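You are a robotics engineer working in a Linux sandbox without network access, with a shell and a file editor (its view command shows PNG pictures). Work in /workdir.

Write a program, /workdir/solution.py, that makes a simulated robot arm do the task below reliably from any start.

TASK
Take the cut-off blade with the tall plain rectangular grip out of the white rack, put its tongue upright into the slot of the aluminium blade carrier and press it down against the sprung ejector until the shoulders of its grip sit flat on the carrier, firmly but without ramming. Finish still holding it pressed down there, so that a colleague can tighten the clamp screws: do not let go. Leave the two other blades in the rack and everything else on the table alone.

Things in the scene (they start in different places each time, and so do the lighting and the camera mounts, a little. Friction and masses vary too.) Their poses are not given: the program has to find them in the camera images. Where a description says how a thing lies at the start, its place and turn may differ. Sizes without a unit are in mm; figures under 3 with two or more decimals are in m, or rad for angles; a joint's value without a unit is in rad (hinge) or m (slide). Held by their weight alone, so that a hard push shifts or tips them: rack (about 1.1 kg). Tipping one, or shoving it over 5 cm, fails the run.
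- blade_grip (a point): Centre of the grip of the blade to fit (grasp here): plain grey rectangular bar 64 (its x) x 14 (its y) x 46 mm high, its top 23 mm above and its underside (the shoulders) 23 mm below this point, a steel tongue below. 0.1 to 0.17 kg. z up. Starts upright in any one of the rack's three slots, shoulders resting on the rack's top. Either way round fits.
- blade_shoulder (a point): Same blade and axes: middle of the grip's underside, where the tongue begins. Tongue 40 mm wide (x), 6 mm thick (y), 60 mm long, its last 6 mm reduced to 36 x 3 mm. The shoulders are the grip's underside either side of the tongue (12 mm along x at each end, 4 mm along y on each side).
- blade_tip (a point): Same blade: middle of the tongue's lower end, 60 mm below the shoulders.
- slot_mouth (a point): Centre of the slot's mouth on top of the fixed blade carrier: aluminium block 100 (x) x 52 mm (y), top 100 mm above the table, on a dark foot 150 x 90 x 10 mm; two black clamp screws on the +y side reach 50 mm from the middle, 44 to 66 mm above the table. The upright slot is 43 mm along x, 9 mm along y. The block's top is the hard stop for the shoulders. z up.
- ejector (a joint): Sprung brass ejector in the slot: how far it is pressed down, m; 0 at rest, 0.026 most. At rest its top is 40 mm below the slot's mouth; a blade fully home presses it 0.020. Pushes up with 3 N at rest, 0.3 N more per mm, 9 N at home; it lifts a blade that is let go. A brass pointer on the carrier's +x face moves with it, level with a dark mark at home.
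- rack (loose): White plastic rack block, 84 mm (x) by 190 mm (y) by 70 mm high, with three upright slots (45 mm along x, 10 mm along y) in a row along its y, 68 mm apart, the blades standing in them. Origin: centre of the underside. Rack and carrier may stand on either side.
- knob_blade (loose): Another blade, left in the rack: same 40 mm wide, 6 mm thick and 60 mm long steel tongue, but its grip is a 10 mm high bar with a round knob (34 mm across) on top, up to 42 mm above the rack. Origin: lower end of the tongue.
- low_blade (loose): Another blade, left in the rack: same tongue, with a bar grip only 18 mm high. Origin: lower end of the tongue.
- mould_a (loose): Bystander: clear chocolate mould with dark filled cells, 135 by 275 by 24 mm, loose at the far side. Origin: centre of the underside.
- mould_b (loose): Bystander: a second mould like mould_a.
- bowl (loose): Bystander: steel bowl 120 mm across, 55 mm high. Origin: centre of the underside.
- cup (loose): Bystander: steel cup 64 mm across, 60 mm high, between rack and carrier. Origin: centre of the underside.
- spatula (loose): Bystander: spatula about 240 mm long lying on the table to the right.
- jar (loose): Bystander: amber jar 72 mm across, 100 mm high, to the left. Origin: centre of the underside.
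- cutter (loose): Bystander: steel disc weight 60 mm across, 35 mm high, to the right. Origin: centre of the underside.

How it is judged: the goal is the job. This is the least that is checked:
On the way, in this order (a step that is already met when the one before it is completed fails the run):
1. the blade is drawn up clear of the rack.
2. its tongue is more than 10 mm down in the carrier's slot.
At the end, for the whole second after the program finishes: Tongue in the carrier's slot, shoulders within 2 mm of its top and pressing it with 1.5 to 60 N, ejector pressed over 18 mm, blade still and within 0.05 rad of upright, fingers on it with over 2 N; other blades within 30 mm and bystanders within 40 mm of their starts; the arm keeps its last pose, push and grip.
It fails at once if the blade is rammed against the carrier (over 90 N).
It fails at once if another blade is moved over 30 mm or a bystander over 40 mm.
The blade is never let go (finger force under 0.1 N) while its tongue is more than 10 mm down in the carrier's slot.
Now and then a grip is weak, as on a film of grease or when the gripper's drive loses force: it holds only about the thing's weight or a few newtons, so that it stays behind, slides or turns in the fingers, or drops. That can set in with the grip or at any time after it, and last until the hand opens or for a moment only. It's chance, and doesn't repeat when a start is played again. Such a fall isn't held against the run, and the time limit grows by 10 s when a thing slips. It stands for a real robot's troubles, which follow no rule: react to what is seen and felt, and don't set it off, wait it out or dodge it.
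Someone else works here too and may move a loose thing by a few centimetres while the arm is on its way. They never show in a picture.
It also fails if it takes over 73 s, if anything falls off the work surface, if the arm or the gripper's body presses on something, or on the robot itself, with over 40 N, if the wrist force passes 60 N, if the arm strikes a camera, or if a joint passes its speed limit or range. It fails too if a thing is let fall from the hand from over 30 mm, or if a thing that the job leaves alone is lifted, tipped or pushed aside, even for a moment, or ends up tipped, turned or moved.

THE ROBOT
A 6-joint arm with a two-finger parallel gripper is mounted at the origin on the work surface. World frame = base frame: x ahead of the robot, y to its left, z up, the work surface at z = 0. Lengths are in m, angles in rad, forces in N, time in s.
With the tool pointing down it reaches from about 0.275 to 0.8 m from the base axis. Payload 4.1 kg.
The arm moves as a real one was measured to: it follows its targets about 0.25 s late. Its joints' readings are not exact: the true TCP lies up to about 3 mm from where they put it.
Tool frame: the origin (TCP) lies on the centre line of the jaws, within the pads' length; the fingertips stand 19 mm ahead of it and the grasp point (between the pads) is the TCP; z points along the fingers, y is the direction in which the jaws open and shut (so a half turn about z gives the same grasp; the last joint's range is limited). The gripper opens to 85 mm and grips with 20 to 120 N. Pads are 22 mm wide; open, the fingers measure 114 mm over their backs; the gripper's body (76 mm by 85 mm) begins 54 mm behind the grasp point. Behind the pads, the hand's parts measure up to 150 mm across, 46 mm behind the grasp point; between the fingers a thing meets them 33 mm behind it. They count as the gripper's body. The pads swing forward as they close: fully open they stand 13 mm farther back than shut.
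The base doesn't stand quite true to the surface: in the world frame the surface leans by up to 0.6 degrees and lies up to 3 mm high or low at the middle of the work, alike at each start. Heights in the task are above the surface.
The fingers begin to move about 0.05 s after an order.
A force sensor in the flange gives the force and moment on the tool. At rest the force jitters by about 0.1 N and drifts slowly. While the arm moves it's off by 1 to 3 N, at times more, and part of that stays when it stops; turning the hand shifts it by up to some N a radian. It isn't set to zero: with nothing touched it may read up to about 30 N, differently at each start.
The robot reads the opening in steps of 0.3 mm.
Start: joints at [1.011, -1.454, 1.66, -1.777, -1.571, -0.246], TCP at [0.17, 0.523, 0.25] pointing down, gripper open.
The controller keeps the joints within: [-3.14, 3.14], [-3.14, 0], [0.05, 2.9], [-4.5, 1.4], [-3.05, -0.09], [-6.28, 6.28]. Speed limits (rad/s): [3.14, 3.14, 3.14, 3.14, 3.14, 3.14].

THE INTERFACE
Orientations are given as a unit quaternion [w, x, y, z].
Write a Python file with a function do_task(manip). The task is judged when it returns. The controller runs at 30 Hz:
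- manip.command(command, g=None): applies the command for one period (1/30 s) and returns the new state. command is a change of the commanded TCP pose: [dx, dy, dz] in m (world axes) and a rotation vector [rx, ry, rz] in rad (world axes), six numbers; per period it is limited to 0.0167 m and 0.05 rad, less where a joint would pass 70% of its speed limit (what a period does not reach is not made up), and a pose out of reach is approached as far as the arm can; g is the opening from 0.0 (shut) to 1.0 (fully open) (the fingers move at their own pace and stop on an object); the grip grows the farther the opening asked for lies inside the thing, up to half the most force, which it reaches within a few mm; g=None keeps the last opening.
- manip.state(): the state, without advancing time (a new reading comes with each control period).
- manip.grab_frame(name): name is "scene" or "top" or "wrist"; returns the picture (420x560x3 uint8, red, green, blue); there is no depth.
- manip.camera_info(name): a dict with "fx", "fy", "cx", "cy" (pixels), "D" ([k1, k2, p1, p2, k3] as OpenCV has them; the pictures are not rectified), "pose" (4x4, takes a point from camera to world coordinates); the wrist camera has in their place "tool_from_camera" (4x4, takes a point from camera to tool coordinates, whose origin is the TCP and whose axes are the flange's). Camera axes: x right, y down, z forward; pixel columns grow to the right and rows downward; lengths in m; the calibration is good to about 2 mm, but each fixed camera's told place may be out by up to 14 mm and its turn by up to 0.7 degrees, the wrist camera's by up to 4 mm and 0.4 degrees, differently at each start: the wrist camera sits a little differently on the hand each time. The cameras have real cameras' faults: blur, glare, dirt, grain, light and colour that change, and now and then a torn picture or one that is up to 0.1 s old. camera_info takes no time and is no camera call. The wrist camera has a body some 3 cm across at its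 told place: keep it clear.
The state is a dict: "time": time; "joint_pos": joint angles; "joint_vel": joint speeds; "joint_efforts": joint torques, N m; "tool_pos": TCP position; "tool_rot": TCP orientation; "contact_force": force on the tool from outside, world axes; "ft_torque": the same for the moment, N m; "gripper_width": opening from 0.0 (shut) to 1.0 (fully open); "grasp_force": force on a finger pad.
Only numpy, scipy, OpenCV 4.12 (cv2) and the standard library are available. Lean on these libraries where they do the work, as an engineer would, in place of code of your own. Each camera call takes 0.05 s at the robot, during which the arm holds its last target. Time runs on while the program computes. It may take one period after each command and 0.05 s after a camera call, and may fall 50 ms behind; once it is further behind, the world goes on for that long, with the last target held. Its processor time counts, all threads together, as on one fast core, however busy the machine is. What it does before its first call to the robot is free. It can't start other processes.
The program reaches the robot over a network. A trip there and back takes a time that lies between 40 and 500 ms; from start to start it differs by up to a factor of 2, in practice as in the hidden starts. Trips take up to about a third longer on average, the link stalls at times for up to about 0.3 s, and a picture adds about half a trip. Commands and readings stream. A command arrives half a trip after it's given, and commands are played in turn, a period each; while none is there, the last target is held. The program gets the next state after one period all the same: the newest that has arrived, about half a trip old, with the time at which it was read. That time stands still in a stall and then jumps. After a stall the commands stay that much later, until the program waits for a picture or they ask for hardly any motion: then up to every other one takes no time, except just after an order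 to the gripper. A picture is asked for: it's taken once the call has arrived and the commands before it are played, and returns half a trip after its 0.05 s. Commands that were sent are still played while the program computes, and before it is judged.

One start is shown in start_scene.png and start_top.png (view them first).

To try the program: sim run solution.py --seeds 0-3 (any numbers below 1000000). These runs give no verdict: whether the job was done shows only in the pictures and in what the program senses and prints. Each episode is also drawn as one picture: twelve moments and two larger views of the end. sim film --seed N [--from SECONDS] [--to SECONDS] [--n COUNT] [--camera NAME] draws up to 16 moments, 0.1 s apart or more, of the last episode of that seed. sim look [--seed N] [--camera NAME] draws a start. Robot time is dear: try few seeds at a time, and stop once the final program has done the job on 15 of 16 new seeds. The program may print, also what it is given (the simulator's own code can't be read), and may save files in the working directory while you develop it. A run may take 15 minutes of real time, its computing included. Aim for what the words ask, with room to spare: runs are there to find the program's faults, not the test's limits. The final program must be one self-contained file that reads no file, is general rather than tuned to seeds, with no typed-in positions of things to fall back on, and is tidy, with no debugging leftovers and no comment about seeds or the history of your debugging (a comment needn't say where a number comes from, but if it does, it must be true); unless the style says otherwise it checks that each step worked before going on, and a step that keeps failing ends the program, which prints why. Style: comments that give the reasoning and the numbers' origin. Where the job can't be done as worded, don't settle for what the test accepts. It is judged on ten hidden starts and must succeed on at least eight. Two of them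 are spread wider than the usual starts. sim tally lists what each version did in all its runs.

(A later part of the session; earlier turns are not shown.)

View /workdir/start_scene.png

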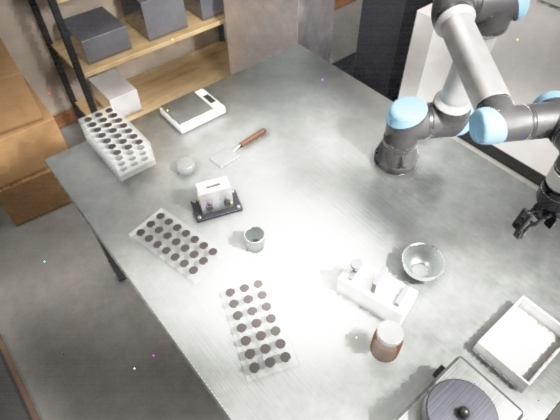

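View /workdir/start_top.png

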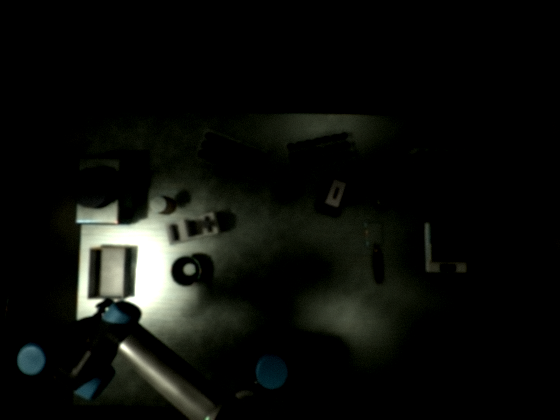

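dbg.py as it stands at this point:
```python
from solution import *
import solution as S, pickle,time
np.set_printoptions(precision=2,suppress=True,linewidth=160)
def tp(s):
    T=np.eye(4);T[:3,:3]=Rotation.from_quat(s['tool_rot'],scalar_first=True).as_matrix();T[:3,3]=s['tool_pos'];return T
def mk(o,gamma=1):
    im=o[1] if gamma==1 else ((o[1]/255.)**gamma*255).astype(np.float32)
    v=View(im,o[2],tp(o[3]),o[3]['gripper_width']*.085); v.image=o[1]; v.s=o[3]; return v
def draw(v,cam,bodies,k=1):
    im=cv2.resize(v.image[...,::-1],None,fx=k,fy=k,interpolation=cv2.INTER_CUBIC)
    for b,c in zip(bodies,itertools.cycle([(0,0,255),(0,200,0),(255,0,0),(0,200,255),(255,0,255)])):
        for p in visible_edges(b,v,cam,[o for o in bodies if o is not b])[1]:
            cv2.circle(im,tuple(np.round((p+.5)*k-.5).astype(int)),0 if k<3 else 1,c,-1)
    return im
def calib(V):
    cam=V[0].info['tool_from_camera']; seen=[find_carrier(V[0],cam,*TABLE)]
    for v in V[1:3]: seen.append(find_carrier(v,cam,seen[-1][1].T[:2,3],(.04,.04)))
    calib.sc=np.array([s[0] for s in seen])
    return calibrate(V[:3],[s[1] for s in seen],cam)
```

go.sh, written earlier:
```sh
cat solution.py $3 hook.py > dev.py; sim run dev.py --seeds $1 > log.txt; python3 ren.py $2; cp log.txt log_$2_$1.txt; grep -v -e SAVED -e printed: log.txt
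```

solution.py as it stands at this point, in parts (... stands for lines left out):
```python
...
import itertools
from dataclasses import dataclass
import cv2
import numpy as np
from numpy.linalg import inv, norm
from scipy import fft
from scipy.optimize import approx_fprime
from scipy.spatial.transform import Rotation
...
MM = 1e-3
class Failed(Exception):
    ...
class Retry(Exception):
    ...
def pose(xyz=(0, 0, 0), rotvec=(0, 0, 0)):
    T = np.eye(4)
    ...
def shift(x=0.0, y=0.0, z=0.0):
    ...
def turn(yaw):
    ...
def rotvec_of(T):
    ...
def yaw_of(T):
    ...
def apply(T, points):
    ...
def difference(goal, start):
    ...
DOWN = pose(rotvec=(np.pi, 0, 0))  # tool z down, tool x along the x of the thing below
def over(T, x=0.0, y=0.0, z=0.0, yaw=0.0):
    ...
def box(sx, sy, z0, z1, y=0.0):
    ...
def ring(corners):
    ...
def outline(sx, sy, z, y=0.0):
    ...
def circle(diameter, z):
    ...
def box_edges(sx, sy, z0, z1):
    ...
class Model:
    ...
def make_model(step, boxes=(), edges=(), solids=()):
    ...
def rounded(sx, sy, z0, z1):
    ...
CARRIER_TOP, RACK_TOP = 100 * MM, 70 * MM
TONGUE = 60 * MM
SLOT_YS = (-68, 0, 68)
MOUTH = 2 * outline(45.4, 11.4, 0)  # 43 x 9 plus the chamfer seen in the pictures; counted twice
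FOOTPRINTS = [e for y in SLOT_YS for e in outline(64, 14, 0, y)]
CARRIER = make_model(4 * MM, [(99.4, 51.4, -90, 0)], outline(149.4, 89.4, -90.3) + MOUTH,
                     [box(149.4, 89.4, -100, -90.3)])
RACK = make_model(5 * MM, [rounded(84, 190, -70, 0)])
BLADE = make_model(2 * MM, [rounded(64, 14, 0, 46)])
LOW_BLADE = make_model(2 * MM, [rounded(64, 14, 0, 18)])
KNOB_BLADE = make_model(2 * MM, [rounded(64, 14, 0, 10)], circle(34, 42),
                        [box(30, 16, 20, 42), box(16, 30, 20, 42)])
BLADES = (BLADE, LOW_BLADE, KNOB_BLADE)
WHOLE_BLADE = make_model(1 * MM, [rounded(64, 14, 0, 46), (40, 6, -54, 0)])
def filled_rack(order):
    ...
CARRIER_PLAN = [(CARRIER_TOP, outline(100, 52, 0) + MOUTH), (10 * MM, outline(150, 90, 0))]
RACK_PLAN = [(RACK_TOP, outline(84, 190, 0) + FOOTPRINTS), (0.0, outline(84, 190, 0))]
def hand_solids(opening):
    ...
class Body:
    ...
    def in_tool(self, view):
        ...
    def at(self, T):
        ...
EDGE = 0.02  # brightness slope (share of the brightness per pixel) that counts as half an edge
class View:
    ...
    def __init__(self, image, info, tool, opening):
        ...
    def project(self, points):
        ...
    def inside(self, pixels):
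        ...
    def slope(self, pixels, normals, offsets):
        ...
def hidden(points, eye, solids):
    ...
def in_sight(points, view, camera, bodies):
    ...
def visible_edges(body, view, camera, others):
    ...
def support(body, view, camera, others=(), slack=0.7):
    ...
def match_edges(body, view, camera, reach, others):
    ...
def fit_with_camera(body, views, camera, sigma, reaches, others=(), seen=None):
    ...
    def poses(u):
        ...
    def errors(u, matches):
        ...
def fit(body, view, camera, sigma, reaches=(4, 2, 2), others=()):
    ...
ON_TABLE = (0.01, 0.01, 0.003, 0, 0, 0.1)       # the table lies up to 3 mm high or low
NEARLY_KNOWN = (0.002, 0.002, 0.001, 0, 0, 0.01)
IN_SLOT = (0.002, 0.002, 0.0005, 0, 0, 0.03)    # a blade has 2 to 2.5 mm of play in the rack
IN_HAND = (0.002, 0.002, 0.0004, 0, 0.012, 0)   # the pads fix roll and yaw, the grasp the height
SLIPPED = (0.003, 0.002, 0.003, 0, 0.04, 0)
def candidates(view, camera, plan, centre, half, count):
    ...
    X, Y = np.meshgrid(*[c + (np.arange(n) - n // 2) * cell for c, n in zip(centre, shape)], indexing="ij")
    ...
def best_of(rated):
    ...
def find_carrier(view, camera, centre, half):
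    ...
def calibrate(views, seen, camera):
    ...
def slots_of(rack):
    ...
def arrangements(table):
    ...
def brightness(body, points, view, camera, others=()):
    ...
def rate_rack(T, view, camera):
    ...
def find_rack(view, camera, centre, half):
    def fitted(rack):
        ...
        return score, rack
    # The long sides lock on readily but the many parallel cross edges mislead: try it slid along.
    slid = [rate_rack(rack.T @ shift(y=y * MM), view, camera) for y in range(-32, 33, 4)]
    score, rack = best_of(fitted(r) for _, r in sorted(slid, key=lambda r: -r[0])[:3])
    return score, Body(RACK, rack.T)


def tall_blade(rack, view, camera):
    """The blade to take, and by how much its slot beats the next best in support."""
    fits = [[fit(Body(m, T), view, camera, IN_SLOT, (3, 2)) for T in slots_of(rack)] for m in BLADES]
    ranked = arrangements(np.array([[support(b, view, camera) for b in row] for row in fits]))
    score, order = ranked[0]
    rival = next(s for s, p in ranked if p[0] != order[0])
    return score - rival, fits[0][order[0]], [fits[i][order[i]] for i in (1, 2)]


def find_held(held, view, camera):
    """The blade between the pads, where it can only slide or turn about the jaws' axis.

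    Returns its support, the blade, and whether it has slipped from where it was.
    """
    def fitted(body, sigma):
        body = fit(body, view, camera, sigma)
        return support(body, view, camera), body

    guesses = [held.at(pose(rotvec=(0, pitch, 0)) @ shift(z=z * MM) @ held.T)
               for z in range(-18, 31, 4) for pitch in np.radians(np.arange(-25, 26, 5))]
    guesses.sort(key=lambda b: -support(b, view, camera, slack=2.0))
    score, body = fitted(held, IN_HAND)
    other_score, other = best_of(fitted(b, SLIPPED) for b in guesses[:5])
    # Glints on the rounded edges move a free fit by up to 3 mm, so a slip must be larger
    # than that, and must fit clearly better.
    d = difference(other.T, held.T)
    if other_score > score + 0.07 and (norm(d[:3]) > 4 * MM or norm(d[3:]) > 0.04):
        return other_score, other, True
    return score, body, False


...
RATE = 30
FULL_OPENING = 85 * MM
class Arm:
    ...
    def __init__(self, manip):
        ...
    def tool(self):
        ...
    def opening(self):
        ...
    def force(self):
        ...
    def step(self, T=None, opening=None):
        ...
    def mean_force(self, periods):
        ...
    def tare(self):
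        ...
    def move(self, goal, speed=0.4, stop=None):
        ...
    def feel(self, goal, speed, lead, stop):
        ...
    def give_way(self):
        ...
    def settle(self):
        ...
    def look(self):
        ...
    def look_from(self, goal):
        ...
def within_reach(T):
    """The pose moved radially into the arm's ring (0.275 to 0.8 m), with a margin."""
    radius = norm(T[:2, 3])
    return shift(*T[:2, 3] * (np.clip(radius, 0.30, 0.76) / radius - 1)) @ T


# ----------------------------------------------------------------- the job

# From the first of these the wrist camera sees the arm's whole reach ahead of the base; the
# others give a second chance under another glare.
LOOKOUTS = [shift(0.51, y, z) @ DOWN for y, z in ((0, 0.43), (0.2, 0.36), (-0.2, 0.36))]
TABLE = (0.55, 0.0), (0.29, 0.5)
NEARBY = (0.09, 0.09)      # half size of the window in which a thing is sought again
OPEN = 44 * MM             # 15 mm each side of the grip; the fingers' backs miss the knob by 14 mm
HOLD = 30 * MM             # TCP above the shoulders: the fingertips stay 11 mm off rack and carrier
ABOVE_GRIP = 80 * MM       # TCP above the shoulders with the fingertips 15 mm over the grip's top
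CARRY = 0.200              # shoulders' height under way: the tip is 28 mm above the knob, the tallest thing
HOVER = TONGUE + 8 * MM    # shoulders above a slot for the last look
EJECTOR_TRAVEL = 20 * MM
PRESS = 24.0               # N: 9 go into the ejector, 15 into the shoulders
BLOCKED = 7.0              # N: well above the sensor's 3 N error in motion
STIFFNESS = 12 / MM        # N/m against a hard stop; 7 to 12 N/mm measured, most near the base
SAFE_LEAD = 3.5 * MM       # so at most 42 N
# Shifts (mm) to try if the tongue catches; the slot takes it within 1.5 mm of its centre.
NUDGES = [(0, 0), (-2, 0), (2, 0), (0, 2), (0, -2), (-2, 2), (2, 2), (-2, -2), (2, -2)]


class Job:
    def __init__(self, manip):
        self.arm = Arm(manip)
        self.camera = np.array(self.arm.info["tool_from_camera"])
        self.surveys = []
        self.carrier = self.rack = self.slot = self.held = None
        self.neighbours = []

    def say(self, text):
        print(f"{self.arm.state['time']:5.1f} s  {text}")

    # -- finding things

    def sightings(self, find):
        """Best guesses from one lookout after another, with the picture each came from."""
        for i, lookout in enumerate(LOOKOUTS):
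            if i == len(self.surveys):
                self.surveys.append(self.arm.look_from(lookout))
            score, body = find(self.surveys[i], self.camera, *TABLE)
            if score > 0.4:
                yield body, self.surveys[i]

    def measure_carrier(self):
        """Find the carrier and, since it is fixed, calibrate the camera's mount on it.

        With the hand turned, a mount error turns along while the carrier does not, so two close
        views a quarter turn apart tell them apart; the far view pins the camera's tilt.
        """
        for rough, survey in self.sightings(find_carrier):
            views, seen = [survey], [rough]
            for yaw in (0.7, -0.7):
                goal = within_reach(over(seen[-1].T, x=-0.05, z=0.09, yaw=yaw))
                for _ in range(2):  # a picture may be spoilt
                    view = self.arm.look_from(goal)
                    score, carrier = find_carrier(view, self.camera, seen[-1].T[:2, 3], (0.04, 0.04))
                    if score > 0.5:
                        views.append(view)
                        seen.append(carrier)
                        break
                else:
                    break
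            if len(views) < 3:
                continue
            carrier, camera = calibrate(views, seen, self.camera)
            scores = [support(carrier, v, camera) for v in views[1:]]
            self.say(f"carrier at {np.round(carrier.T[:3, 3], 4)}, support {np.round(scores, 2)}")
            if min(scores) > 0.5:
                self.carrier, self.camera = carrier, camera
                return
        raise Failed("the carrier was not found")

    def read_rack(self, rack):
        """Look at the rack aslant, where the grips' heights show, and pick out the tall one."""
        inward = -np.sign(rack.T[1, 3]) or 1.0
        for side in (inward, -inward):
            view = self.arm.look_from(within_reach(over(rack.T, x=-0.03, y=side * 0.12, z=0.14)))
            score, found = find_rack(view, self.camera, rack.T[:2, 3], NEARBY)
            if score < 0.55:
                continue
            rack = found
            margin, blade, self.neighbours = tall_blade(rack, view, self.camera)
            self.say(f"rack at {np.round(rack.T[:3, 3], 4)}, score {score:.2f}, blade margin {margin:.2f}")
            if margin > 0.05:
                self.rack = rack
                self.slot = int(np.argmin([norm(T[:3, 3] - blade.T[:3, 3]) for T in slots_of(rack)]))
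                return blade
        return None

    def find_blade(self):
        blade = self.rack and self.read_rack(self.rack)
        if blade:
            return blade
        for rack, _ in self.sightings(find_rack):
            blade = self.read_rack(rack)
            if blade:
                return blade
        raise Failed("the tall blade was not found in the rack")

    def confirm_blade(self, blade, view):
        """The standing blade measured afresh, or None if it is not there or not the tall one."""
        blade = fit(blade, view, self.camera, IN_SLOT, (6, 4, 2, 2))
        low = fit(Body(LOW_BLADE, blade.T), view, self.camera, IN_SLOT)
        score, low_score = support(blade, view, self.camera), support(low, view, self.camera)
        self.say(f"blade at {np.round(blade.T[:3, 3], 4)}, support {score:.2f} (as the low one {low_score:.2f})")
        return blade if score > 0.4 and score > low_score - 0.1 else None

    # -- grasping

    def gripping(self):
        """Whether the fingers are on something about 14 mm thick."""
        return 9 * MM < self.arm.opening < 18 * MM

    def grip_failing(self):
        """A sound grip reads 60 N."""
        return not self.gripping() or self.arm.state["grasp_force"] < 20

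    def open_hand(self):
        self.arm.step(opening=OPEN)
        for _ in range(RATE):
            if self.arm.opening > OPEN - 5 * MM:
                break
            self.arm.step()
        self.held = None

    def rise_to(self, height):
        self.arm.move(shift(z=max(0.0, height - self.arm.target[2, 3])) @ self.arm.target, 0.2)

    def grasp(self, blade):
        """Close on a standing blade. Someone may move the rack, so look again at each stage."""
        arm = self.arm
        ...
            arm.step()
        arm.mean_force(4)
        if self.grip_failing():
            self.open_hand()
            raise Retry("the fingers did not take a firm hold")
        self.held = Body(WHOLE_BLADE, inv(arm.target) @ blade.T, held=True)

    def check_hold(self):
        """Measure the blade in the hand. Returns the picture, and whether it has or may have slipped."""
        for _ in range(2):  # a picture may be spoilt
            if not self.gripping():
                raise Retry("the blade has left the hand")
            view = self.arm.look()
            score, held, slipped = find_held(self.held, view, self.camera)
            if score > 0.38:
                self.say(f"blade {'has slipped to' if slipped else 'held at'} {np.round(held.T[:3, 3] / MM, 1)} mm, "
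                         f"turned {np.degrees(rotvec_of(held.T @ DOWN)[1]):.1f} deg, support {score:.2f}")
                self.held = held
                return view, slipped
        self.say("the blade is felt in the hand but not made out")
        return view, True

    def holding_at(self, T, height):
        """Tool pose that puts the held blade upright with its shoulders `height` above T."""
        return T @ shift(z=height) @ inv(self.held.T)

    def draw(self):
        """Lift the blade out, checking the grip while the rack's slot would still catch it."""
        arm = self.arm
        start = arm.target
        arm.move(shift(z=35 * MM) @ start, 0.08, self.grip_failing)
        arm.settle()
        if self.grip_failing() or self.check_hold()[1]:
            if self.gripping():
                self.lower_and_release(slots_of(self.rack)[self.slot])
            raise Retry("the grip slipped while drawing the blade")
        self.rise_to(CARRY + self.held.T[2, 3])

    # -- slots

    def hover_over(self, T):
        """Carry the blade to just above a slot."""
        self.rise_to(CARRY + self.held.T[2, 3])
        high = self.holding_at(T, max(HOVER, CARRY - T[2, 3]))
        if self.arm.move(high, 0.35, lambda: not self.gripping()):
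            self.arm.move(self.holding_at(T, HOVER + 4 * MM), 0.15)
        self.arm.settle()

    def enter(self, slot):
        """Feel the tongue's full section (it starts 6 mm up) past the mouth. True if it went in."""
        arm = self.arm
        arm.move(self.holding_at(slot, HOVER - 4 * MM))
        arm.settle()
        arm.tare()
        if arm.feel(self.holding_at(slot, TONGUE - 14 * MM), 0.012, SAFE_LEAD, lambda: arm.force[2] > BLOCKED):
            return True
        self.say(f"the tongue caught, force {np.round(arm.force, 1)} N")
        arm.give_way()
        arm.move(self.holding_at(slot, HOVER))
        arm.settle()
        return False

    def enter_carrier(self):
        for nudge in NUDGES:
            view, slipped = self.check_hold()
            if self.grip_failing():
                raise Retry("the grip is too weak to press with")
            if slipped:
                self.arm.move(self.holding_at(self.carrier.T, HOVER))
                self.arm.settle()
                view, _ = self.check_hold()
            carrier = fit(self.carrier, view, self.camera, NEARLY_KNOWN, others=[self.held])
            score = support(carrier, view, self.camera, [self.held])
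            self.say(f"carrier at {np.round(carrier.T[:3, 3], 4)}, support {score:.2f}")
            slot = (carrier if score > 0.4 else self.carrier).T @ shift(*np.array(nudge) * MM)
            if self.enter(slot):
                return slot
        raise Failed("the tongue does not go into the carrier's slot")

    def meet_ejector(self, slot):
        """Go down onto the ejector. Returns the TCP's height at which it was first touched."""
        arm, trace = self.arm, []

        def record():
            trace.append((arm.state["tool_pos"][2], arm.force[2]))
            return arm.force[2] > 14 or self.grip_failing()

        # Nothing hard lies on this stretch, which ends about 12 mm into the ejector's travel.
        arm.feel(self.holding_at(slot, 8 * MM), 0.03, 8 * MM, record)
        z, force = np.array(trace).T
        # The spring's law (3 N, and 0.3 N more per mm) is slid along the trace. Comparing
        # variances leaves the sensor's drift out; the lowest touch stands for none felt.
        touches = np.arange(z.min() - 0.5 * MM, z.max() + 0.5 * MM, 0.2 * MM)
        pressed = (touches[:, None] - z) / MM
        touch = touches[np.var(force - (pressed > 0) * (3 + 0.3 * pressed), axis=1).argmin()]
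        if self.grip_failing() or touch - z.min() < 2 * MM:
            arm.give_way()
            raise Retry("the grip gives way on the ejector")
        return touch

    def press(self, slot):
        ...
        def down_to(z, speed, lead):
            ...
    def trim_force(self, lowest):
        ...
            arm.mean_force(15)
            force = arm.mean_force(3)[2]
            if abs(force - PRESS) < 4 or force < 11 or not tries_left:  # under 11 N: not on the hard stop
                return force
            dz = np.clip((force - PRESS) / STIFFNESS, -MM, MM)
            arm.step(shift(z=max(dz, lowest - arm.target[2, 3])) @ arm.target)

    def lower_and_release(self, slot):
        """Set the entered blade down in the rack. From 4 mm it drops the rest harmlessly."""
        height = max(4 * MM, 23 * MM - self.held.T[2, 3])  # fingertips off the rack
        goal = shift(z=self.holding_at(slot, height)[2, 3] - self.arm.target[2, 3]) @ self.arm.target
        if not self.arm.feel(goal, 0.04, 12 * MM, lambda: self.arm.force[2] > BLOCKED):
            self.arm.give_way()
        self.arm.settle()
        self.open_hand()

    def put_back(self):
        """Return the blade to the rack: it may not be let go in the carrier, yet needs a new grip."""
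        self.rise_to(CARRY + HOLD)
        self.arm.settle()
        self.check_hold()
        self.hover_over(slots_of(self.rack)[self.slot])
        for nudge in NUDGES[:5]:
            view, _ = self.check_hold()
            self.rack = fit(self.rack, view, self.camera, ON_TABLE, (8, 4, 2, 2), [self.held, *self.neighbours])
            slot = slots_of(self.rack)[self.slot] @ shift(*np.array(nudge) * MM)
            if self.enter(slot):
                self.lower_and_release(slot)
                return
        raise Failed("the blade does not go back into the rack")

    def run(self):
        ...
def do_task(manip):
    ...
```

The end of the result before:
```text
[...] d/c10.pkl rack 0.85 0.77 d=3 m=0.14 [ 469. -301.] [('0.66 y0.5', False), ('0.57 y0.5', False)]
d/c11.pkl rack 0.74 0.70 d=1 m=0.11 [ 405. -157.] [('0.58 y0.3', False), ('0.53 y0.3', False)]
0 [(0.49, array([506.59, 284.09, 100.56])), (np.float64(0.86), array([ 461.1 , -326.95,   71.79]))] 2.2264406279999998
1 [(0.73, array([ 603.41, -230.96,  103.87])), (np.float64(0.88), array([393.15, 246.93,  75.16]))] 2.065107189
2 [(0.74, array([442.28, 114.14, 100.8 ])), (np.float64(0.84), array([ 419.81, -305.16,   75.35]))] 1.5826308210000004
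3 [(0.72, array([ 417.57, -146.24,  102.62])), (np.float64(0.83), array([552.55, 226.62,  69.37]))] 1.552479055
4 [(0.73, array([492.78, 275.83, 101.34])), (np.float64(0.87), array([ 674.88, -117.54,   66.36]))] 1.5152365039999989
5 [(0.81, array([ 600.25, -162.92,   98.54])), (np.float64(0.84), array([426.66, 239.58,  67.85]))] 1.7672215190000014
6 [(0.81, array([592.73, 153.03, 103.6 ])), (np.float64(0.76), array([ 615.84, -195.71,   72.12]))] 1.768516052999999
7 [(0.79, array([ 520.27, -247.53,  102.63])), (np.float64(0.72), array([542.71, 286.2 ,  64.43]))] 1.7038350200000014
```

```bash
cd /workdir; cat > t11.py <<'E'
from dbg import *
import glob
rng=np.random.default_rng(0)
for f in sorted(glob.glob('d/c*.pkl')):
    V=[mk(o) for o in pickle.load(open(f,'rb'))['views']]; c,cam=calib(V)
    s0,r0=find_rack(V[0],cam,*TABLE); s1,r1=find_rack(V[3],cam,r0.T[:2,3],NEARBY); m,b,nb=tall_blade(r1,V[3],cam)
    for v in V[4:6]:
        def sc(D):
            bb=fit(b.at(D@b.T),v,cam,IN_SLOT,(6,4,2,2)); rr=fit(r1.at(D@r1.T),v,cam,NEARLY_KNOWN,others=[bb,*nb])
            return support(bb,v,cam),support(rr,v,cam,[bb,*nb]),bb.T[:2,3]
        g=sc(np.eye(4)); bad=[]
        for d in (.008,.015,.025,.04):
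            for a in np.arange(8)*np.pi/4:
                x=sc(r1.T@shift(d*np.cos(a),d*np.sin(a))@inv(r1.T))
                if norm(x[2]-g[2])>.002: bad.append(x[:2])
        bad=np.array(bad); print(f,np.array(g[:2]),'worst false: blade',bad[:,0].max().round(2),'sum',bad[bad.sum(1).argmax()],'min',bad.min(1).max().round(2))
E
python3 t11.py
```

```text
d/c0.pkl [0.81 0.71] worst false: blade 0.72 sum [0.56 0.57] min 0.56
d/c0.pkl [0.64 0.41] worst false: blade 0.59 sum [0.53 0.34] min 0.35
d/c1.pkl [0.78 0.6 ] worst false: blade 0.66 sum [0.61 0.49] min 0.49
d/c1.pkl [0.76 0.6 ] worst false: blade 0.65 sum [0.65 0.48] min 0.48
d/c10.pkl [0.62 0.73] worst false: blade 0.55 sum [0.49 0.49] min 0.49
d/c10.pkl [0.77 0.8 ] worst false: blade 0.68 sum [0.47 0.54] min 0.47
d/c11.pkl [0.72 0.85] worst false: blade 0.66 sum [0.66 0.46] min 0.52
d/c11.pkl [0.74 0.85] worst false: blade 0.7 sum [0.62 0.49] min 0.49
d/c2.pkl [0.77 0.76] worst false: blade 0.73 sum [0.73 0.42] min 0.5
d/c2.pkl [0.61 0.81] worst false: blade 0.63 sum [0.43 0.6 ] min 0.43
d/c3.pkl [0.65 0.75] worst false: blade 0.65 sum [0.56 0.6 ] min 0.56
d/c3.pkl [0.71 0.68] worst false: blade 0.71 sum [0.67 0.42] min 0.48
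d/c4.pkl [0.6 0.8] worst false: blade 0.51 sum [0.43 0.56] min 0.47
d/c4.pkl [0.72 0.77] worst false: blade 0.68 sum [0.61 0.5 ] min 0.51
d/c5.pkl [0.61 0.72] worst false: blade 0.59 sum [0.58 0.49] min 0.49
d/c5.pkl [0.69 0.77] worst false: blade 0.68 sum [0.59 0.45] min 0.45
d/c6.pkl [0.69 0.73] worst false: blade 0.66 sum [0.61 0.45] min 0.48
d/c6.pkl [0.61 0.57] worst false: blade 0.66 sum [0.56 0.35] min 0.35
d/c7.pkl [0.64 0.78] worst false: blade 0.59 sum [0.35 0.63] min 0.41
d/c7.pkl [0.7  0.76] worst false: blade 0.68 sum [0.47 0.62] min 0.47
d/c8.pkl [0.63 0.69] worst false: blade 0.55 sum [0.54 0.5 ] min 0.5
d/c8.pkl [0.77 0.68] worst false: blade 0.71 sum [0.6  0.46] min 0.46
d/c9.pkl [0.67 0.73] worst false: blade 0.68 sum [0.68 0.44] min 0.48
d/c9.pkl [0.67 0.73] worst false: blade 0.71 sum [0.6  0.41] min 0.44
```

```bash
cd /workdir; cat > t11.py <<'E'
from dbg import *
import glob
for f in sorted(glob.glob('d/c*.pkl')):
    V=[mk(o) for o in pickle.load(open(f,'rb'))['views']]; c,cam=calib(V)
    s0,r0=find_rack(V[0],cam,*TABLE); s1,r1=find_rack(V[3],cam,r0.T[:2,3],NEARBY); out=[]
    for v in V[4:6]:
        t=time.process_time(); s,r=find_rack(v,cam,r1.T[:2,3]+[.02,-.02],(.07,.07)); t=time.process_time()-t
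        out.append((round(float(s),2),round(float(rate_rack(r1.T,v,cam)[0]),2),(inv(r1.T)@r.T)[:3,3]*1e3,round(t,2)))
    print(f,out)
E
python3 t11.py
```

```text
d/c0.pkl [(0.74, 0.54, array([-0.99, -1.5 ,  3.49]), 0.32), (0.56, 0.44, array([-2.68, -1.3 , -5.48]), 0.33)]
d/c1.pkl [(0.75, 0.66, array([-1.06,  0.87,  0.31]), 0.33), (0.57, 0.53, array([-0.24,  0.29,  8.45]), 0.33)]
d/c10.pkl [(0.73, 0.66, array([-0.21, -1.22,  1.25]), 0.33), (0.78, 0.59, array([-0.36, -1.25,  0.6 ]), 0.32)]
d/c11.pkl [(0.8, 0.66, array([-0.86, -1.64, -0.52]), 0.33), (0.76, 0.61, array([-0.74, -1.41, -0.29]), 0.33)]
d/c2.pkl [(0.78, 0.78, array([-0.24,  0.11,  0.78]), 0.34), (0.72, 0.75, array([0.06, 0.26, 0.86]), 0.35)]
d/c3.pkl [(0.75, 0.76, array([-0.38,  0.28,  0.35]), 0.33), (0.72, 0.72, array([-0.37,  0.24,  0.01]), 0.33)]
d/c4.pkl [(0.72, 0.7, array([-0.16, -0.79, -0.11]), 0.33), (0.74, 0.67, array([-0.09, -1.06,  0.03]), 0.32)]
d/c5.pkl [(0.73, 0.52, array([-2.31,  1.07, -1.87]), 0.33), (0.71, 0.47, array([-2.69,  0.79, -1.81]), 0.32)]
d/c6.pkl [(0.74, 0.72, array([ 0.05, -0.65, -0.24]), 0.32), (0.51, 0.63, array([ 5.34, -1.04, -2.72]), 0.32)]
d/c7.pkl [(0.7, 0.69, array([-0.7 ,  0.53,  0.28]), 0.32), (0.7, 0.67, array([-0.82,  0.57, -0.67]), 0.32)]
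d/c8.pkl [(0.62, 0.78, array([-12.58,  -0.45,  -6.92]), 0.32), (0.64, 0.66, array([ 0.39, -0.12,  1.68]), 0.32)]
d/c9.pkl [(0.77, 0.73, array([-0.95,  0.47,  0.27]), 0.33), (0.73, 0.54, array([-1.31,  0.41,  0.72]), 0.32)]
```

```bash
cd /workdir; python3 - <<'E'
s=open('solution.py').read()
def rep(a,b):
    global s
    assert s.count(a)==1,a
    s=s.replace(a,b)
def between(a,b,new):
    global s
    i=s.index(a); j=s.index(b,i) if b else len(s); s=s[:i]+new+s[j:]
rep("def tall_blade(",'''def track_rack(rack, view, camera):
    """The rack measured afresh, and whether it has been moved.

    A rack that has been slid along one side still shows half its edges in the old places, so
    the old pose is not judged alone but against a new search.
    """
    _, filled = rate_rack(rack.T, view, camera)
    score, now = rate_rack(fit(filled, view, camera, NEARLY_KNOWN).T, view, camera)
    other_score, other = find_rack(view, camera, rack.T[:2, 3], (0.07, 0.07))
    if other_score > score + 0.06 and norm(other.T[:2, 3] - rack.T[:2, 3]) > 7 * MM:
        return other, True
    return Body(RACK, now.T), False


def tall_blade(''')
between("    def confirm_blade(","    # -- grasping",'''    def confirm_blade(self, blade, view):
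        """The standing blade measured afresh; it has to be there, and be the tall one."""
        if not self.at_carrier():
            rack, moved = track_rack(self.rack, view, self.camera)
            if moved:
                self.rack = rack
                raise Retry("the rack has been moved")
        blade = fit(blade, view, self.camera, IN_SLOT, (6, 4, 2, 2))
        low = fit(Body(LOW_BLADE, blade.T), view, self.camera, IN_SLOT)
        score, low_score = support(blade, view, self.camera), support(low, view, self.camera)
        self.say(f"blade at {np.round(blade.T[:3, 3], 4)}, support {score:.2f} (as the low one {low_score:.2f})")
        # From above the two look much alike; once between the fingers they differ plainly.
        between_fingers = view.tool[2, 3] - blade.T[2, 3] < 46 * MM
        if score < 0.4 or score < low_score + (0.0 if between_fingers else -0.1):
            raise Retry("the tall blade is not where it should be")
        return blade

    def at_carrier(self):
        return norm(self.arm.target[:2, 3] - self.carrier.T[:2, 3]) < 30 * MM

''')
between("    def rise_to(","    def check_hold(",'''    def rise_to(self, height, stop=None):
        return self.arm.move(shift(z=max(0.0, height - self.arm.target[2, 3])) @ self.arm.target, 0.2, stop)

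    def grasp(self, blade):
        """Close on a standing blade. Someone may move the rack, so look again at each stage."""
        arm = self.arm
        blade = self.confirm_blade(blade, arm.look_from(over(blade.T, z=ABOVE_GRIP)))
        arm.move(over(blade.T, z=ABOVE_GRIP))
        arm.tare()
        if not arm.move(over(blade.T, z=HOLD), 0.07, lambda: arm.force[2] > BLOCKED):
            arm.give_way()
            raise Retry("the fingers met something on the way down")
        arm.settle()
        blade = self.confirm_blade(blade, arm.look())
        arm.move(over(blade.T, z=HOLD))
        arm.step(opening=0.0)  # asking for shut gives the full 60 N
        for _ in range(RATE):
            if arm.state["grasp_force"] > 45:
                break
            arm.step()
        arm.tare()
        if self.grip_failing():
            raise Retry("the fingers did not take a firm hold")
        self.held = Body(WHOLE_BLADE, inv(arm.target) @ blade.T, held=True)

''')
between("    def draw(","    def enter_carrier(",'''    def draw(self):
        """Lift the blade out, checking the grip while the rack's slot would still catch it."""
        arm = self.arm
        start = arm.target
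        arm.move(shift(z=25 * MM) @ start, 0.08, self.grip_failing)
        arm.settle()
        if self.grip_failing() or self.check_hold()[1]:
            self.set_down(start[2, 3])
            raise Retry("the grip slipped while drawing the blade")

    # -- slots

    def hover_over(self, slot, stop):
        """Carry the blade to just above a slot: up, across, down. False if `stop` cut in."""
        arm = self.arm
        goal = self.holding_at(slot, HOVER)
        legs = [(goal, 0.15)]
        if norm(goal[:2, 3] - arm.target[:2, 3]) > 20 * MM:
            across = self.holding_at(slot, CARRY - slot[2, 3])
            up = shift(z=max(0.0, across[2, 3] - arm.target[2, 3])) @ arm.target
            legs = [(up, 0.2), (across, 0.35)] + legs
        arrived = all(arm.move(T, speed, stop) for T, speed in legs)
        arm.settle()
        return arrived

    def carry_to_carrier(self):
        """Stop if the grip fades on the way, and go on only if it proves sound and unslipped."""
        for _ in range(3):
            if self.hover_over(self.carrier.T, self.grip_failing):
                return
            if self.grip_failing() or self.check_hold()[1]:
                break
        raise Retry("the grip gave way while carrying the blade")

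    def enter(self, slot):
        """Feel the tongue's full section (it starts 6 mm up) past the mouth. True if it went in."""
        arm = self.arm
        arm.move(self.holding_at(slot, HOVER - 4 * MM))
        arm.settle()
        arm.tare()
        if arm.feel(self.holding_at(slot, TONGUE - 14 * MM), 0.012, SAFE_LEAD,
                    lambda: arm.force[2] > BLOCKED or not self.gripping()):
            return True
        self.say(f"the tongue did not go in, force {np.round(arm.force, 1)} N")
        arm.give_way()
        arm.move(self.holding_at(slot, HOVER))
        arm.settle()
        return False

''')
between("    def enter_carrier(","    def meet_ejector(",'''    def enter_carrier(self):
        """Line tongue and slot up from one picture and enter. Returns the slot's pose."""
        for nudge in NUDGES:
            view, slipped = self.check_hold()
            tilt = norm(rotvec_of(self.held.T @ DOWN))
            # The pads are 37 mm long: this leaves the fingertips room and keeps over half on the grip.
            if self.grip_failing() or not 24 * MM < self.held.T[2, 3] < 44 * MM or tilt > 0.15:
                raise Retry("the blade is not held well enough to press it")
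            if slipped:
                self.hover_over(self.carrier.T, None)
                view, _ = self.check_hold()
            carrier = fit(self.carrier, view, self.camera, NEARLY_KNOWN, others=[self.held])
            score = support(carrier, view, self.camera, [self.held])
            self.say(f"slot at {np.round(carrier.T[:3, 3], 4)}, support {score:.2f}")
            slot = (carrier if score > 0.4 else self.carrier).T @ shift(*np.array(nudge) * MM)
            if self.enter(slot):
                return slot
        raise Failed("the tongue does not go into the carrier's slot")

''')
between("    def lower_and_release(",None,'''    def set_down(self, height):
        """Lower the TCP to `height`, or until the shoulders land on the rack, and let go."""
        arm = self.arm
        goal = shift(z=min(0.0, height - arm.target[2, 3])) @ arm.target
        if not arm.feel(goal, 0.012, SAFE_LEAD, lambda: arm.force[2] > BLOCKED or not self.gripping()):
            arm.give_way()
        self.open_hand()

    def put_back(self):
        """Return the blade to the rack: it may not be let go in the carrier, yet needs a new grip."""
        arm = self.arm
        if self.at_carrier():
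            self.rise_to(CARRY + HOLD)
            arm.settle()
        self.check_hold()
        for nudge in NUDGES:
            self.hover_over(slots_of(self.rack)[self.slot], lambda: not self.gripping())
            view, slipped = self.check_hold()
            self.rack = fit(self.rack, view, self.camera, ON_TABLE, (8, 4, 2, 2), [self.held, *self.neighbours])
            slot = slots_of(self.rack)[self.slot] @ shift(*np.array(nudge) * MM)
            if self.enter(slot):
                # A slipped blade's height is known to some 4 mm, so the last part goes by feel.
                # It stops 4 mm short of the rack with the shoulders, and 5 with the fingertips.
                lowest = max(self.holding_at(slot, 4 * MM)[2, 3], slot[2, 3] + 24 * MM)
                arm.feel(shift(z=lowest + 5 * MM - arm.target[2, 3]) @ arm.target, 0.03, 8 * MM,
                         lambda: arm.force[2] > BLOCKED)
                self.set_down(lowest)
                return
        raise Failed("the blade does not go back into the rack")

    def attempt(self):
        """One try at the job, from wherever the last one left the hand and the blade."""
        if self.held and self.gripping():
            self.put_back()
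        lost_at_carrier = self.held is not None and self.at_carrier()
        self.open_hand()
        self.rise_to(self.carrier.T[2, 3] + EJECTOR_TRAVEL + ABOVE_GRIP)
        if lost_at_carrier:  # it will be standing on the ejector, which bears its weight
            self.grasp(Body(BLADE, self.carrier.T @ shift(z=EJECTOR_TRAVEL)))
        else:
            self.grasp(self.find_blade())
            self.draw()
        self.carry_to_carrier()
        self.press(self.enter_carrier())

    def run(self):
        self.arm.step(opening=OPEN)
        self.measure_carrier()
        for _ in range(6):
            try:
                return self.attempt()
            except Retry as reason:
                self.say(f"trying again: {reason}")
        raise Failed("six attempts went wrong")


def do_task(manip):
    job = Job(manip)
    try:
        job.run()
        job.say("the blade is home and held pressed down")
    except Failed as reason:
        job.say(f"giving up: {reason}")
''')
rep("view, slipped = self.check_hold()\n            self.rack = fit","view, _ = self.check_hold()\n            self.rack = fit")
open('solution.py','w').write(s)
E
cat > inj1.py <<'E'

# dev only: wrong rack belief, then a slot offset
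_g=Job.grasp; _n=[0]
def grasp(self,blade):
    _n[0]+=1
    if _n[0]==1:
        D=self.rack.T@shift(.022,.006)@inv(self.rack.T); self.rack=self.rack.at(D@self.rack.T); blade=blade.at(D@blade.T)
    return _g(self,blade)
Job.grasp=grasp
_e=Job.enter
def enter(self,slot):
    off=[(-.0026,0),(0,.0026),(.0045,0)][int(self.carrier.T[0,3]*1e4)%3]; print('inject',off)
    return _e(self,slot@shift(*off))
Job.enter=enter
E
bash go.sh 11-13 i inj1.py
```

```text
seed 11: ran (45.03 s, 3.67 s of it while the program computed)
  peaks (forces smoothed over 0.04 s; joint_speed as a share of its limit): {'wrist_N': 35.66, 'joint_speed': 0.54}
      9.4 s  carrier at [0.3897 0.2705 0.0979], support [0.79 0.8 ]
     12.7 s  rack at [ 0.4044 -0.1573  0.0703], score 0.77, blade margin 0.19
     14.7 s  trying again: the rack has been moved
     17.3 s  rack at [ 0.4044 -0.1569  0.0704], score 0.77, blade margin 0.16
     19.5 s  blade at [ 0.403  -0.1576  0.0702], support 0.67 (as the low one 0.60)
     21.8 s  blade at [ 0.4027 -0.1577  0.0702], support 0.63 (as the low one 0.46)
     24.0 s  blade held at [-0.   0.2 30. ] mm, turned 0.6 deg, support 0.54
     28.2 s  blade held at [-0.2  0.3 30. ] mm, turned 0.6 deg, support 0.70
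     28.2 s  slot at [0.39   0.2704 0.0978], support 0.76
    inject (-0.0026, 0)
     30.8 s  the tongue did not go in, force [-0.5 -0.3  8.5] N
     32.0 s  blade held at [-0.1  0.3 30. ] mm, turned 0.6 deg, support 0.71
     32.0 s  slot at [0.39   0.2705 0.0977], support 0.77
    inject (-0.0026, 0)
     34.0 s  the tongue did not go in, force [-0.7 -1.1  7.6] N
     35.2 s  blade held at [-0.1  0.4 30. ] mm, turned 0.6 deg, support 0.72
     35.2 s  slot at [0.3899 0.2705 0.0978], support 0.81
    inject (-0.0026, 0)
     43.6 s  pressing with [-14.1   2.1  20. ] N, 19.9 mm past the ejector's top
     43.6 s  the blade is home and held pressed down
seed 12: ran (42.74 s, 3.27 s of it while the program computed)
  peaks (forces smoothed over 0.04 s; joint_speed as a share of its limit): {'wrist_N': 26.69, 'joint_speed': 0.42}
      9.0 s  carrier at [ 0.5319 -0.1988  0.103 ], support [0.79 0.82]
     12.2 s  rack at [0.5149 0.1849 0.0668], score 0.87, blade margin 0.25
     14.2 s  trying again: the rack has been moved
     16.7 s  rack at [0.5148 0.1847 0.0666], score 0.84, blade margin 0.28
     18.6 s  blade at [0.498  0.1197 0.0665], support 0.72 (as the low one 0.44)
     21.1 s  blade at [0.4958 0.12   0.0667], support 0.73 (as the low one 0.57)
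     23.5 s  blade held at [ 0.8 -0.7 29.9] mm, turned 1.0 deg, support 0.50
     27.3 s  blade has slipped to [ 2.2 -0.5 25. ] mm, turned 0.9 deg, support 0.63
     28.5 s  blade held at [ 2.1 -0.5 25. ] mm, turned 0.8 deg, support 0.58
     28.5 s  slot at [ 0.5324 -0.1985  0.103 ], support 0.78
    inject (0.0045, 0)
     31.1 s  the tongue did not go in, force [-2.   1.4  8.1] N
     32.3 s  blade held at [ 2.2 -0.6 25.1] mm, turned 0.8 deg, support 0.56
     32.3 s  slot at [ 0.5325 -0.1986  0.103 ], support 0.77
    inject (0.0045, 0)
     41.3 s  pressing with [-6.4  3.6 27.3] N, 20.2 mm past the ejector's top
     41.3 s  the blade is home and held pressed down
seed 13: ran (48.34 s, 3.28 s of it while the program computed)
  peaks (forces smoothed over 0.04 s; joint_speed as a share of its limit): {'wrist_N': 26.71, 'joint_speed': 0.38}
      8.7 s  carrier at [ 0.6625 -0.0917  0.102 ], support [0.88 0.93]
     12.0 s  rack at [0.4663 0.359  0.067 ], score 0.78, blade margin 0.21
     14.0 s  trying again: the rack has been moved
     16.4 s  rack at [0.4665 0.3586 0.0673], score 0.80, blade margin 0.22
     18.2 s  blade at [0.4531 0.2923 0.0671], support 0.65 (as the low one 0.55)
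     20.6 s  blade at [0.4525 0.292  0.067 ], support 0.69 (as the low one 0.55)
     25.5 s  trying again: the grip slipped while drawing the blade
     27.9 s  rack at [0.4664 0.3591 0.0668], score 0.80, blade margin 0.20
     29.7 s  blade at [0.4529 0.293  0.0667], support 0.70 (as the low one 0.57)
     32.1 s  blade at [0.4524 0.2926 0.0667], support 0.69 (as the low one 0.49)
     34.3 s  blade held at [ 0.  -0.2 30. ] mm, turned 0.3 deg, support 0.62
     38.7 s  blade held at [-0.  -0.3 30. ] mm, turned 0.6 deg, support 0.62
     38.7 s  slot at [ 0.6633 -0.0914  0.1018], support 0.82
    inject (-0.0026, 0)
     46.9 s  pressing with [-11.5   3.6  24.8] N, 19.8 mm past the ejector's top
     46.9 s  the blade is home and held pressed down
seed 11 drawn, picture: /workdir/pics/film_27_11.png
seed 12 drawn, picture: /workdir/pics/film_27_12.png
seed 13 drawn, picture: /workdir/pics/film_27_13.png
3 run
```

```bash
cd /workdir; python3 - <<'E'
s=open('solution.py').read()
def between(a,b,new):
    global s
    i=s.index(a); j=s.index(b,i) if b else len(s); s=s[:i]+new+s[j:]
between("    # Glints on the rounded","        return other_score, other, True",'''    # Glints on the rounded edges can pull a free fit 5 mm along the line of sight, so a slip
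    # must fit clearly better and move the near end's top, shoulder or tongue in the picture.
    corners = np.array([(32, 0, 46), (32, 0, 0), (20, 0, -54)]) * MM
    before, after = (view.project(apply(inv(camera) @ b.T, corners)) for b in (body, other))
    if other_score > score + 0.05 and norm(after - before, axis=1).max() > 4:
''')
s=s.replace("PRESS = 24.0               # N: 9 go into the ejector, 15 into the shoulders","PRESS = 25.0               # N: 9 go into the ejector, 16 into the shoulders")
open('solution.py','w').write(s)
E
cat > inj2.py <<'E'

# dev only: emulated grip faults
_run=Job.run; _step=Arm.step; F={'mode':None,'weak':False,'done':False,'n':0}
def step(self,T=None,opening=None):
    if opening is not None and opening>.03: F['weak']=False
    if F['n']>0:
        F['n']-=1
        if F['n']==F.get('at',-1): opening=F['open']
        if F['n']==0: opening=0.0
    _step(self,T,opening)
    if F['weak']: self.state=dict(self.state,grasp_force=9.)
Arm.step=step
def mode(j): return MODES[int(np.searchsorted(KEYS,j.carrier.T[0,3]))]
_h=Job.hover_over
def hover_over(self,slot,stop):
    if not F['done'] and mode(self) in('carry','slide'):
        t0=self.arm.state['time']; F['done']=True; st=stop; fired=[]
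        def stop():
            if self.arm.state['time']>t0+1.8 and not fired:
                fired.append(1); print('inject',mode(self))
                if mode(self)=='carry': F['weak']=True
                else: F.update(n=2,at=1,open=.0150)
            return st()
    return _h(self,slot,stop)
Job.hover_over=hover_over
_t=Job.trim_force
def trim_force(self,l):
    if not F['done'] and mode(self)=='press': F['done']=F['weak']=True; print('inject press')
    return _t(self,l)
Job.trim_force=trim_force
_e=Job.enter
def enter(self,slot):
    if not F['done'] and mode(self)=='drop': F['done']=True; F.update(n=60,at=20,open=.02); print('inject drop')
    return _e(self,slot)
Job.enter=enter
KEYS=[.50,.55,.596]; MODES=['carry','press','slide','drop']
E
bash go.sh 4-7 j inj2.py
```

```text
seed 4: ran (55.17 s, 4.16 s of it while the program computed)
  peaks (forces smoothed over 0.04 s; joint_speed as a share of its limit): {'wrist_N': 25.79, 'joint_speed': 0.42}
      9.4 s  carrier at [0.4898 0.2819 0.0969], support [0.72 0.88]
     12.8 s  rack at [ 0.6762 -0.1168  0.0678], score 0.72, blade margin 0.17
     14.7 s  blade at [ 0.6962 -0.0526  0.0677], support 0.61 (as the low one 0.59)
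     17.1 s  blade at [ 0.695  -0.0525  0.0676], support 0.72 (as the low one 0.50)
     19.6 s  blade held at [-0.6  0.3 30. ] mm, turned 0.2 deg, support 0.67
    inject carry
     22.3 s  trying again: the grip gave way while carrying the blade
     22.6 s  blade held at [-0.6  0.2 30.1] mm, turned 0.6 deg, support 0.70
     25.4 s  blade held at [-0.5  0.4 30. ] mm, turned 0.6 deg, support 0.70
     34.3 s  rack at [ 0.6765 -0.116   0.0686], score 0.72, blade margin 0.17
     36.2 s  blade at [ 0.6954 -0.0515  0.0686], support 0.63 (as the low one 0.55)
     38.7 s  blade at [ 0.6952 -0.0517  0.0684], support 0.78 (as the low one 0.50)
     41.1 s  blade held at [ 0.3  0.3 30.1] mm, turned 0.2 deg, support 0.74
     45.2 s  blade held at [ 0.6  0.5 30. ] mm, turned 0.5 deg, support 0.73
     45.2 s  slot at [0.4893 0.2823 0.0964], support 0.66
     53.7 s  pressing with [-7.5 -4.7 26.3] N, 20.2 mm past the ejector's top
     53.7 s  the blade is home and held pressed down
seed 5: ran (51.48 s, 4.66 s of it while the program computed)
  peaks (forces smoothed over 0.04 s; joint_speed as a share of its limit): {'wrist_N': 1.85, 'joint_speed': 0.42}
      9.5 s  carrier at [ 0.6002 -0.1606  0.1   ], support [0.75 0.87]
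     12.7 s  rack at [0.4218 0.2414 0.0663], score 0.91, blade margin 0.29
     15.0 s  blade at [0.431  0.3098 0.0659], support 0.63 (as the low one 0.51)
     17.5 s  blade at [0.4299 0.31   0.0659], support 0.72 (as the low one 0.54)
     19.9 s  blade held at [-0.3 -0.4 30.1] mm, turned -0.5 deg, support 0.61
     24.6 s  blade held at [-0.4 -0.4 30. ] mm, turned -0.8 deg, support 0.61
     24.6 s  slot at [ 0.6008 -0.1603  0.0998], support 0.86
    inject drop
     26.4 s  the tongue did not go in, force [0.4 0.1 1.3] N
     27.2 s  trying again: the blade has left the hand
     28.9 s  blade at [ 0.6012 -0.1587  0.1199], support 0.39 (as the low one 0.58)
     28.9 s  trying again: the tall blade is not where it should be
     31.5 s  rack at [0.4218 0.2413 0.0663], score 0.77, blade margin 0.11
     33.9 s  blade at [0.4338 0.3099 0.0663], support 0.25 (as the low one 0.37)
     33.9 s  trying again: the tall blade is not where it should be
     36.8 s  rack at [0.4218 0.2411 0.0663], score 0.76, blade margin 0.08
     39.4 s  blade at [0.4337 0.31   0.0662], support 0.26 (as the low one 0.37)
     39.4 s  trying again: the tall blade is not where it should be
     42.2 s  rack at [0.4219 0.2411 0.0663], score 0.77, blade margin 0.10
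     44.4 s  blade at [0.4338 0.3098 0.0663], support 0.25 (as the low one 0.37)
     44.4 s  trying again: the tall blade is not where it should be
     47.3 s  rack at [0.4219 0.2411 0.0663], score 0.77, blade margin 0.10
     49.6 s  blade at [0.4338 0.3098 0.0663], support 0.25 (as the low one 0.37)
     49.6 s  trying again: the tall blade is not where it should be
     49.6 s  giving up: six attempts went wrong
seed 6: stopped at 25.69 s: the force at the wrist passed 60 N (25.69 s, 2.85 s of it while the program computed)
  peaks (forces smoothed over 0.04 s; joint_speed as a share of its limit): {'wrist_N': 60.38, 'joint_speed': 0.48}
      9.2 s  carrier at [0.5927 0.1561 0.1002], support [0.88 0.93]
     12.4 s  rack at [ 0.618  -0.1939  0.0729], score 0.79, blade margin 0.16
     14.4 s  blade at [ 0.6191 -0.1945  0.0727], support 0.63 (as the low one 0.57)
     16.7 s  blade at [ 0.6188 -0.1946  0.0727], support 0.56 (as the low one 0.46)
     19.1 s  blade held at [-1.1  0.2 30. ] mm, turned -0.2 deg, support 0.65
    inject slide
     22.5 s  blade has slipped to [-5.9 -0.  12.3] mm, turned -19.9 deg, support 0.58
     22.5 s  trying again: the grip gave way while carrying the blade
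     23.0 s  blade held at [-6.  -0.  12.3] mm, turned -20.0 deg, support 0.56
seed 7: ran (67.29 s, 3.93 s of it while the program computed)
  peaks (forces smoothed over 0.04 s; joint_speed as a share of its limit): {'wrist_N': 26.97, 'joint_speed': 0.47}
      9.3 s  carrier at [ 0.523  -0.2498  0.1018], support [0.76 0.89]
     13.0 s  rack at [0.5432 0.2843 0.0661], score 0.69, blade margin 0.13
     14.8 s  blade at [0.528  0.2186 0.066 ], support 0.66 (as the low one 0.40)
     17.2 s  blade at [0.5284 0.2186 0.0659], support 0.73 (as the low one 0.55)
     19.4 s  blade held at [ 0.  -0.8 30. ] mm, turned -0.1 deg, support 0.66
     23.9 s  blade held at [ 0.1 -0.8 29.9] mm, turned -0.5 deg, support 0.61
     23.9 s  slot at [ 0.5232 -0.2495  0.1019], support 0.81
    inject press
     31.8 s  pressing with [-5.   5.1 25.8] N, 19.8 mm past the ejector's top
     31.8 s  trying again: the blade does not stay pressed home
     33.4 s  blade held at [ 0.2 -0.8 29.9] mm, turned -0.6 deg, support 0.68
     37.3 s  blade held at [-0.  -0.7 29.8] mm, turned -0.3 deg, support 0.67
     46.6 s  rack at [0.543  0.2842 0.0657], score 0.70, blade margin 0.11
     48.4 s  blade at [0.5285 0.2185 0.0656], support 0.63 (as the low one 0.40)
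     50.8 s  blade at [0.5286 0.2185 0.0656], support 0.74 (as the low one 0.55)
     52.9 s  blade held at [ 0.  -0.8 30. ] mm, turned -0.1 deg, support 0.66
     57.4 s  blade held at [ 0.2 -0.9 29.9] mm, turned -0.5 deg, support 0.59
     57.4 s  slot at [ 0.5232 -0.2495  0.1019], support 0.81
     65.8 s  pressing with [-5.3  4.8 26.7] N, 20.3 mm past the ejector's top
     65.8 s  the blade is home and held pressed down
seed 4 drawn, picture: /workdir/pics/film_31_4.png
seed 5 drawn, picture: /workdir/pics/film_31_5.png
seed 6 drawn, picture: /workdir/pics/film_31_6.png
seed 7 drawn, picture: /workdir/pics/film_31_7.png
4 run
```

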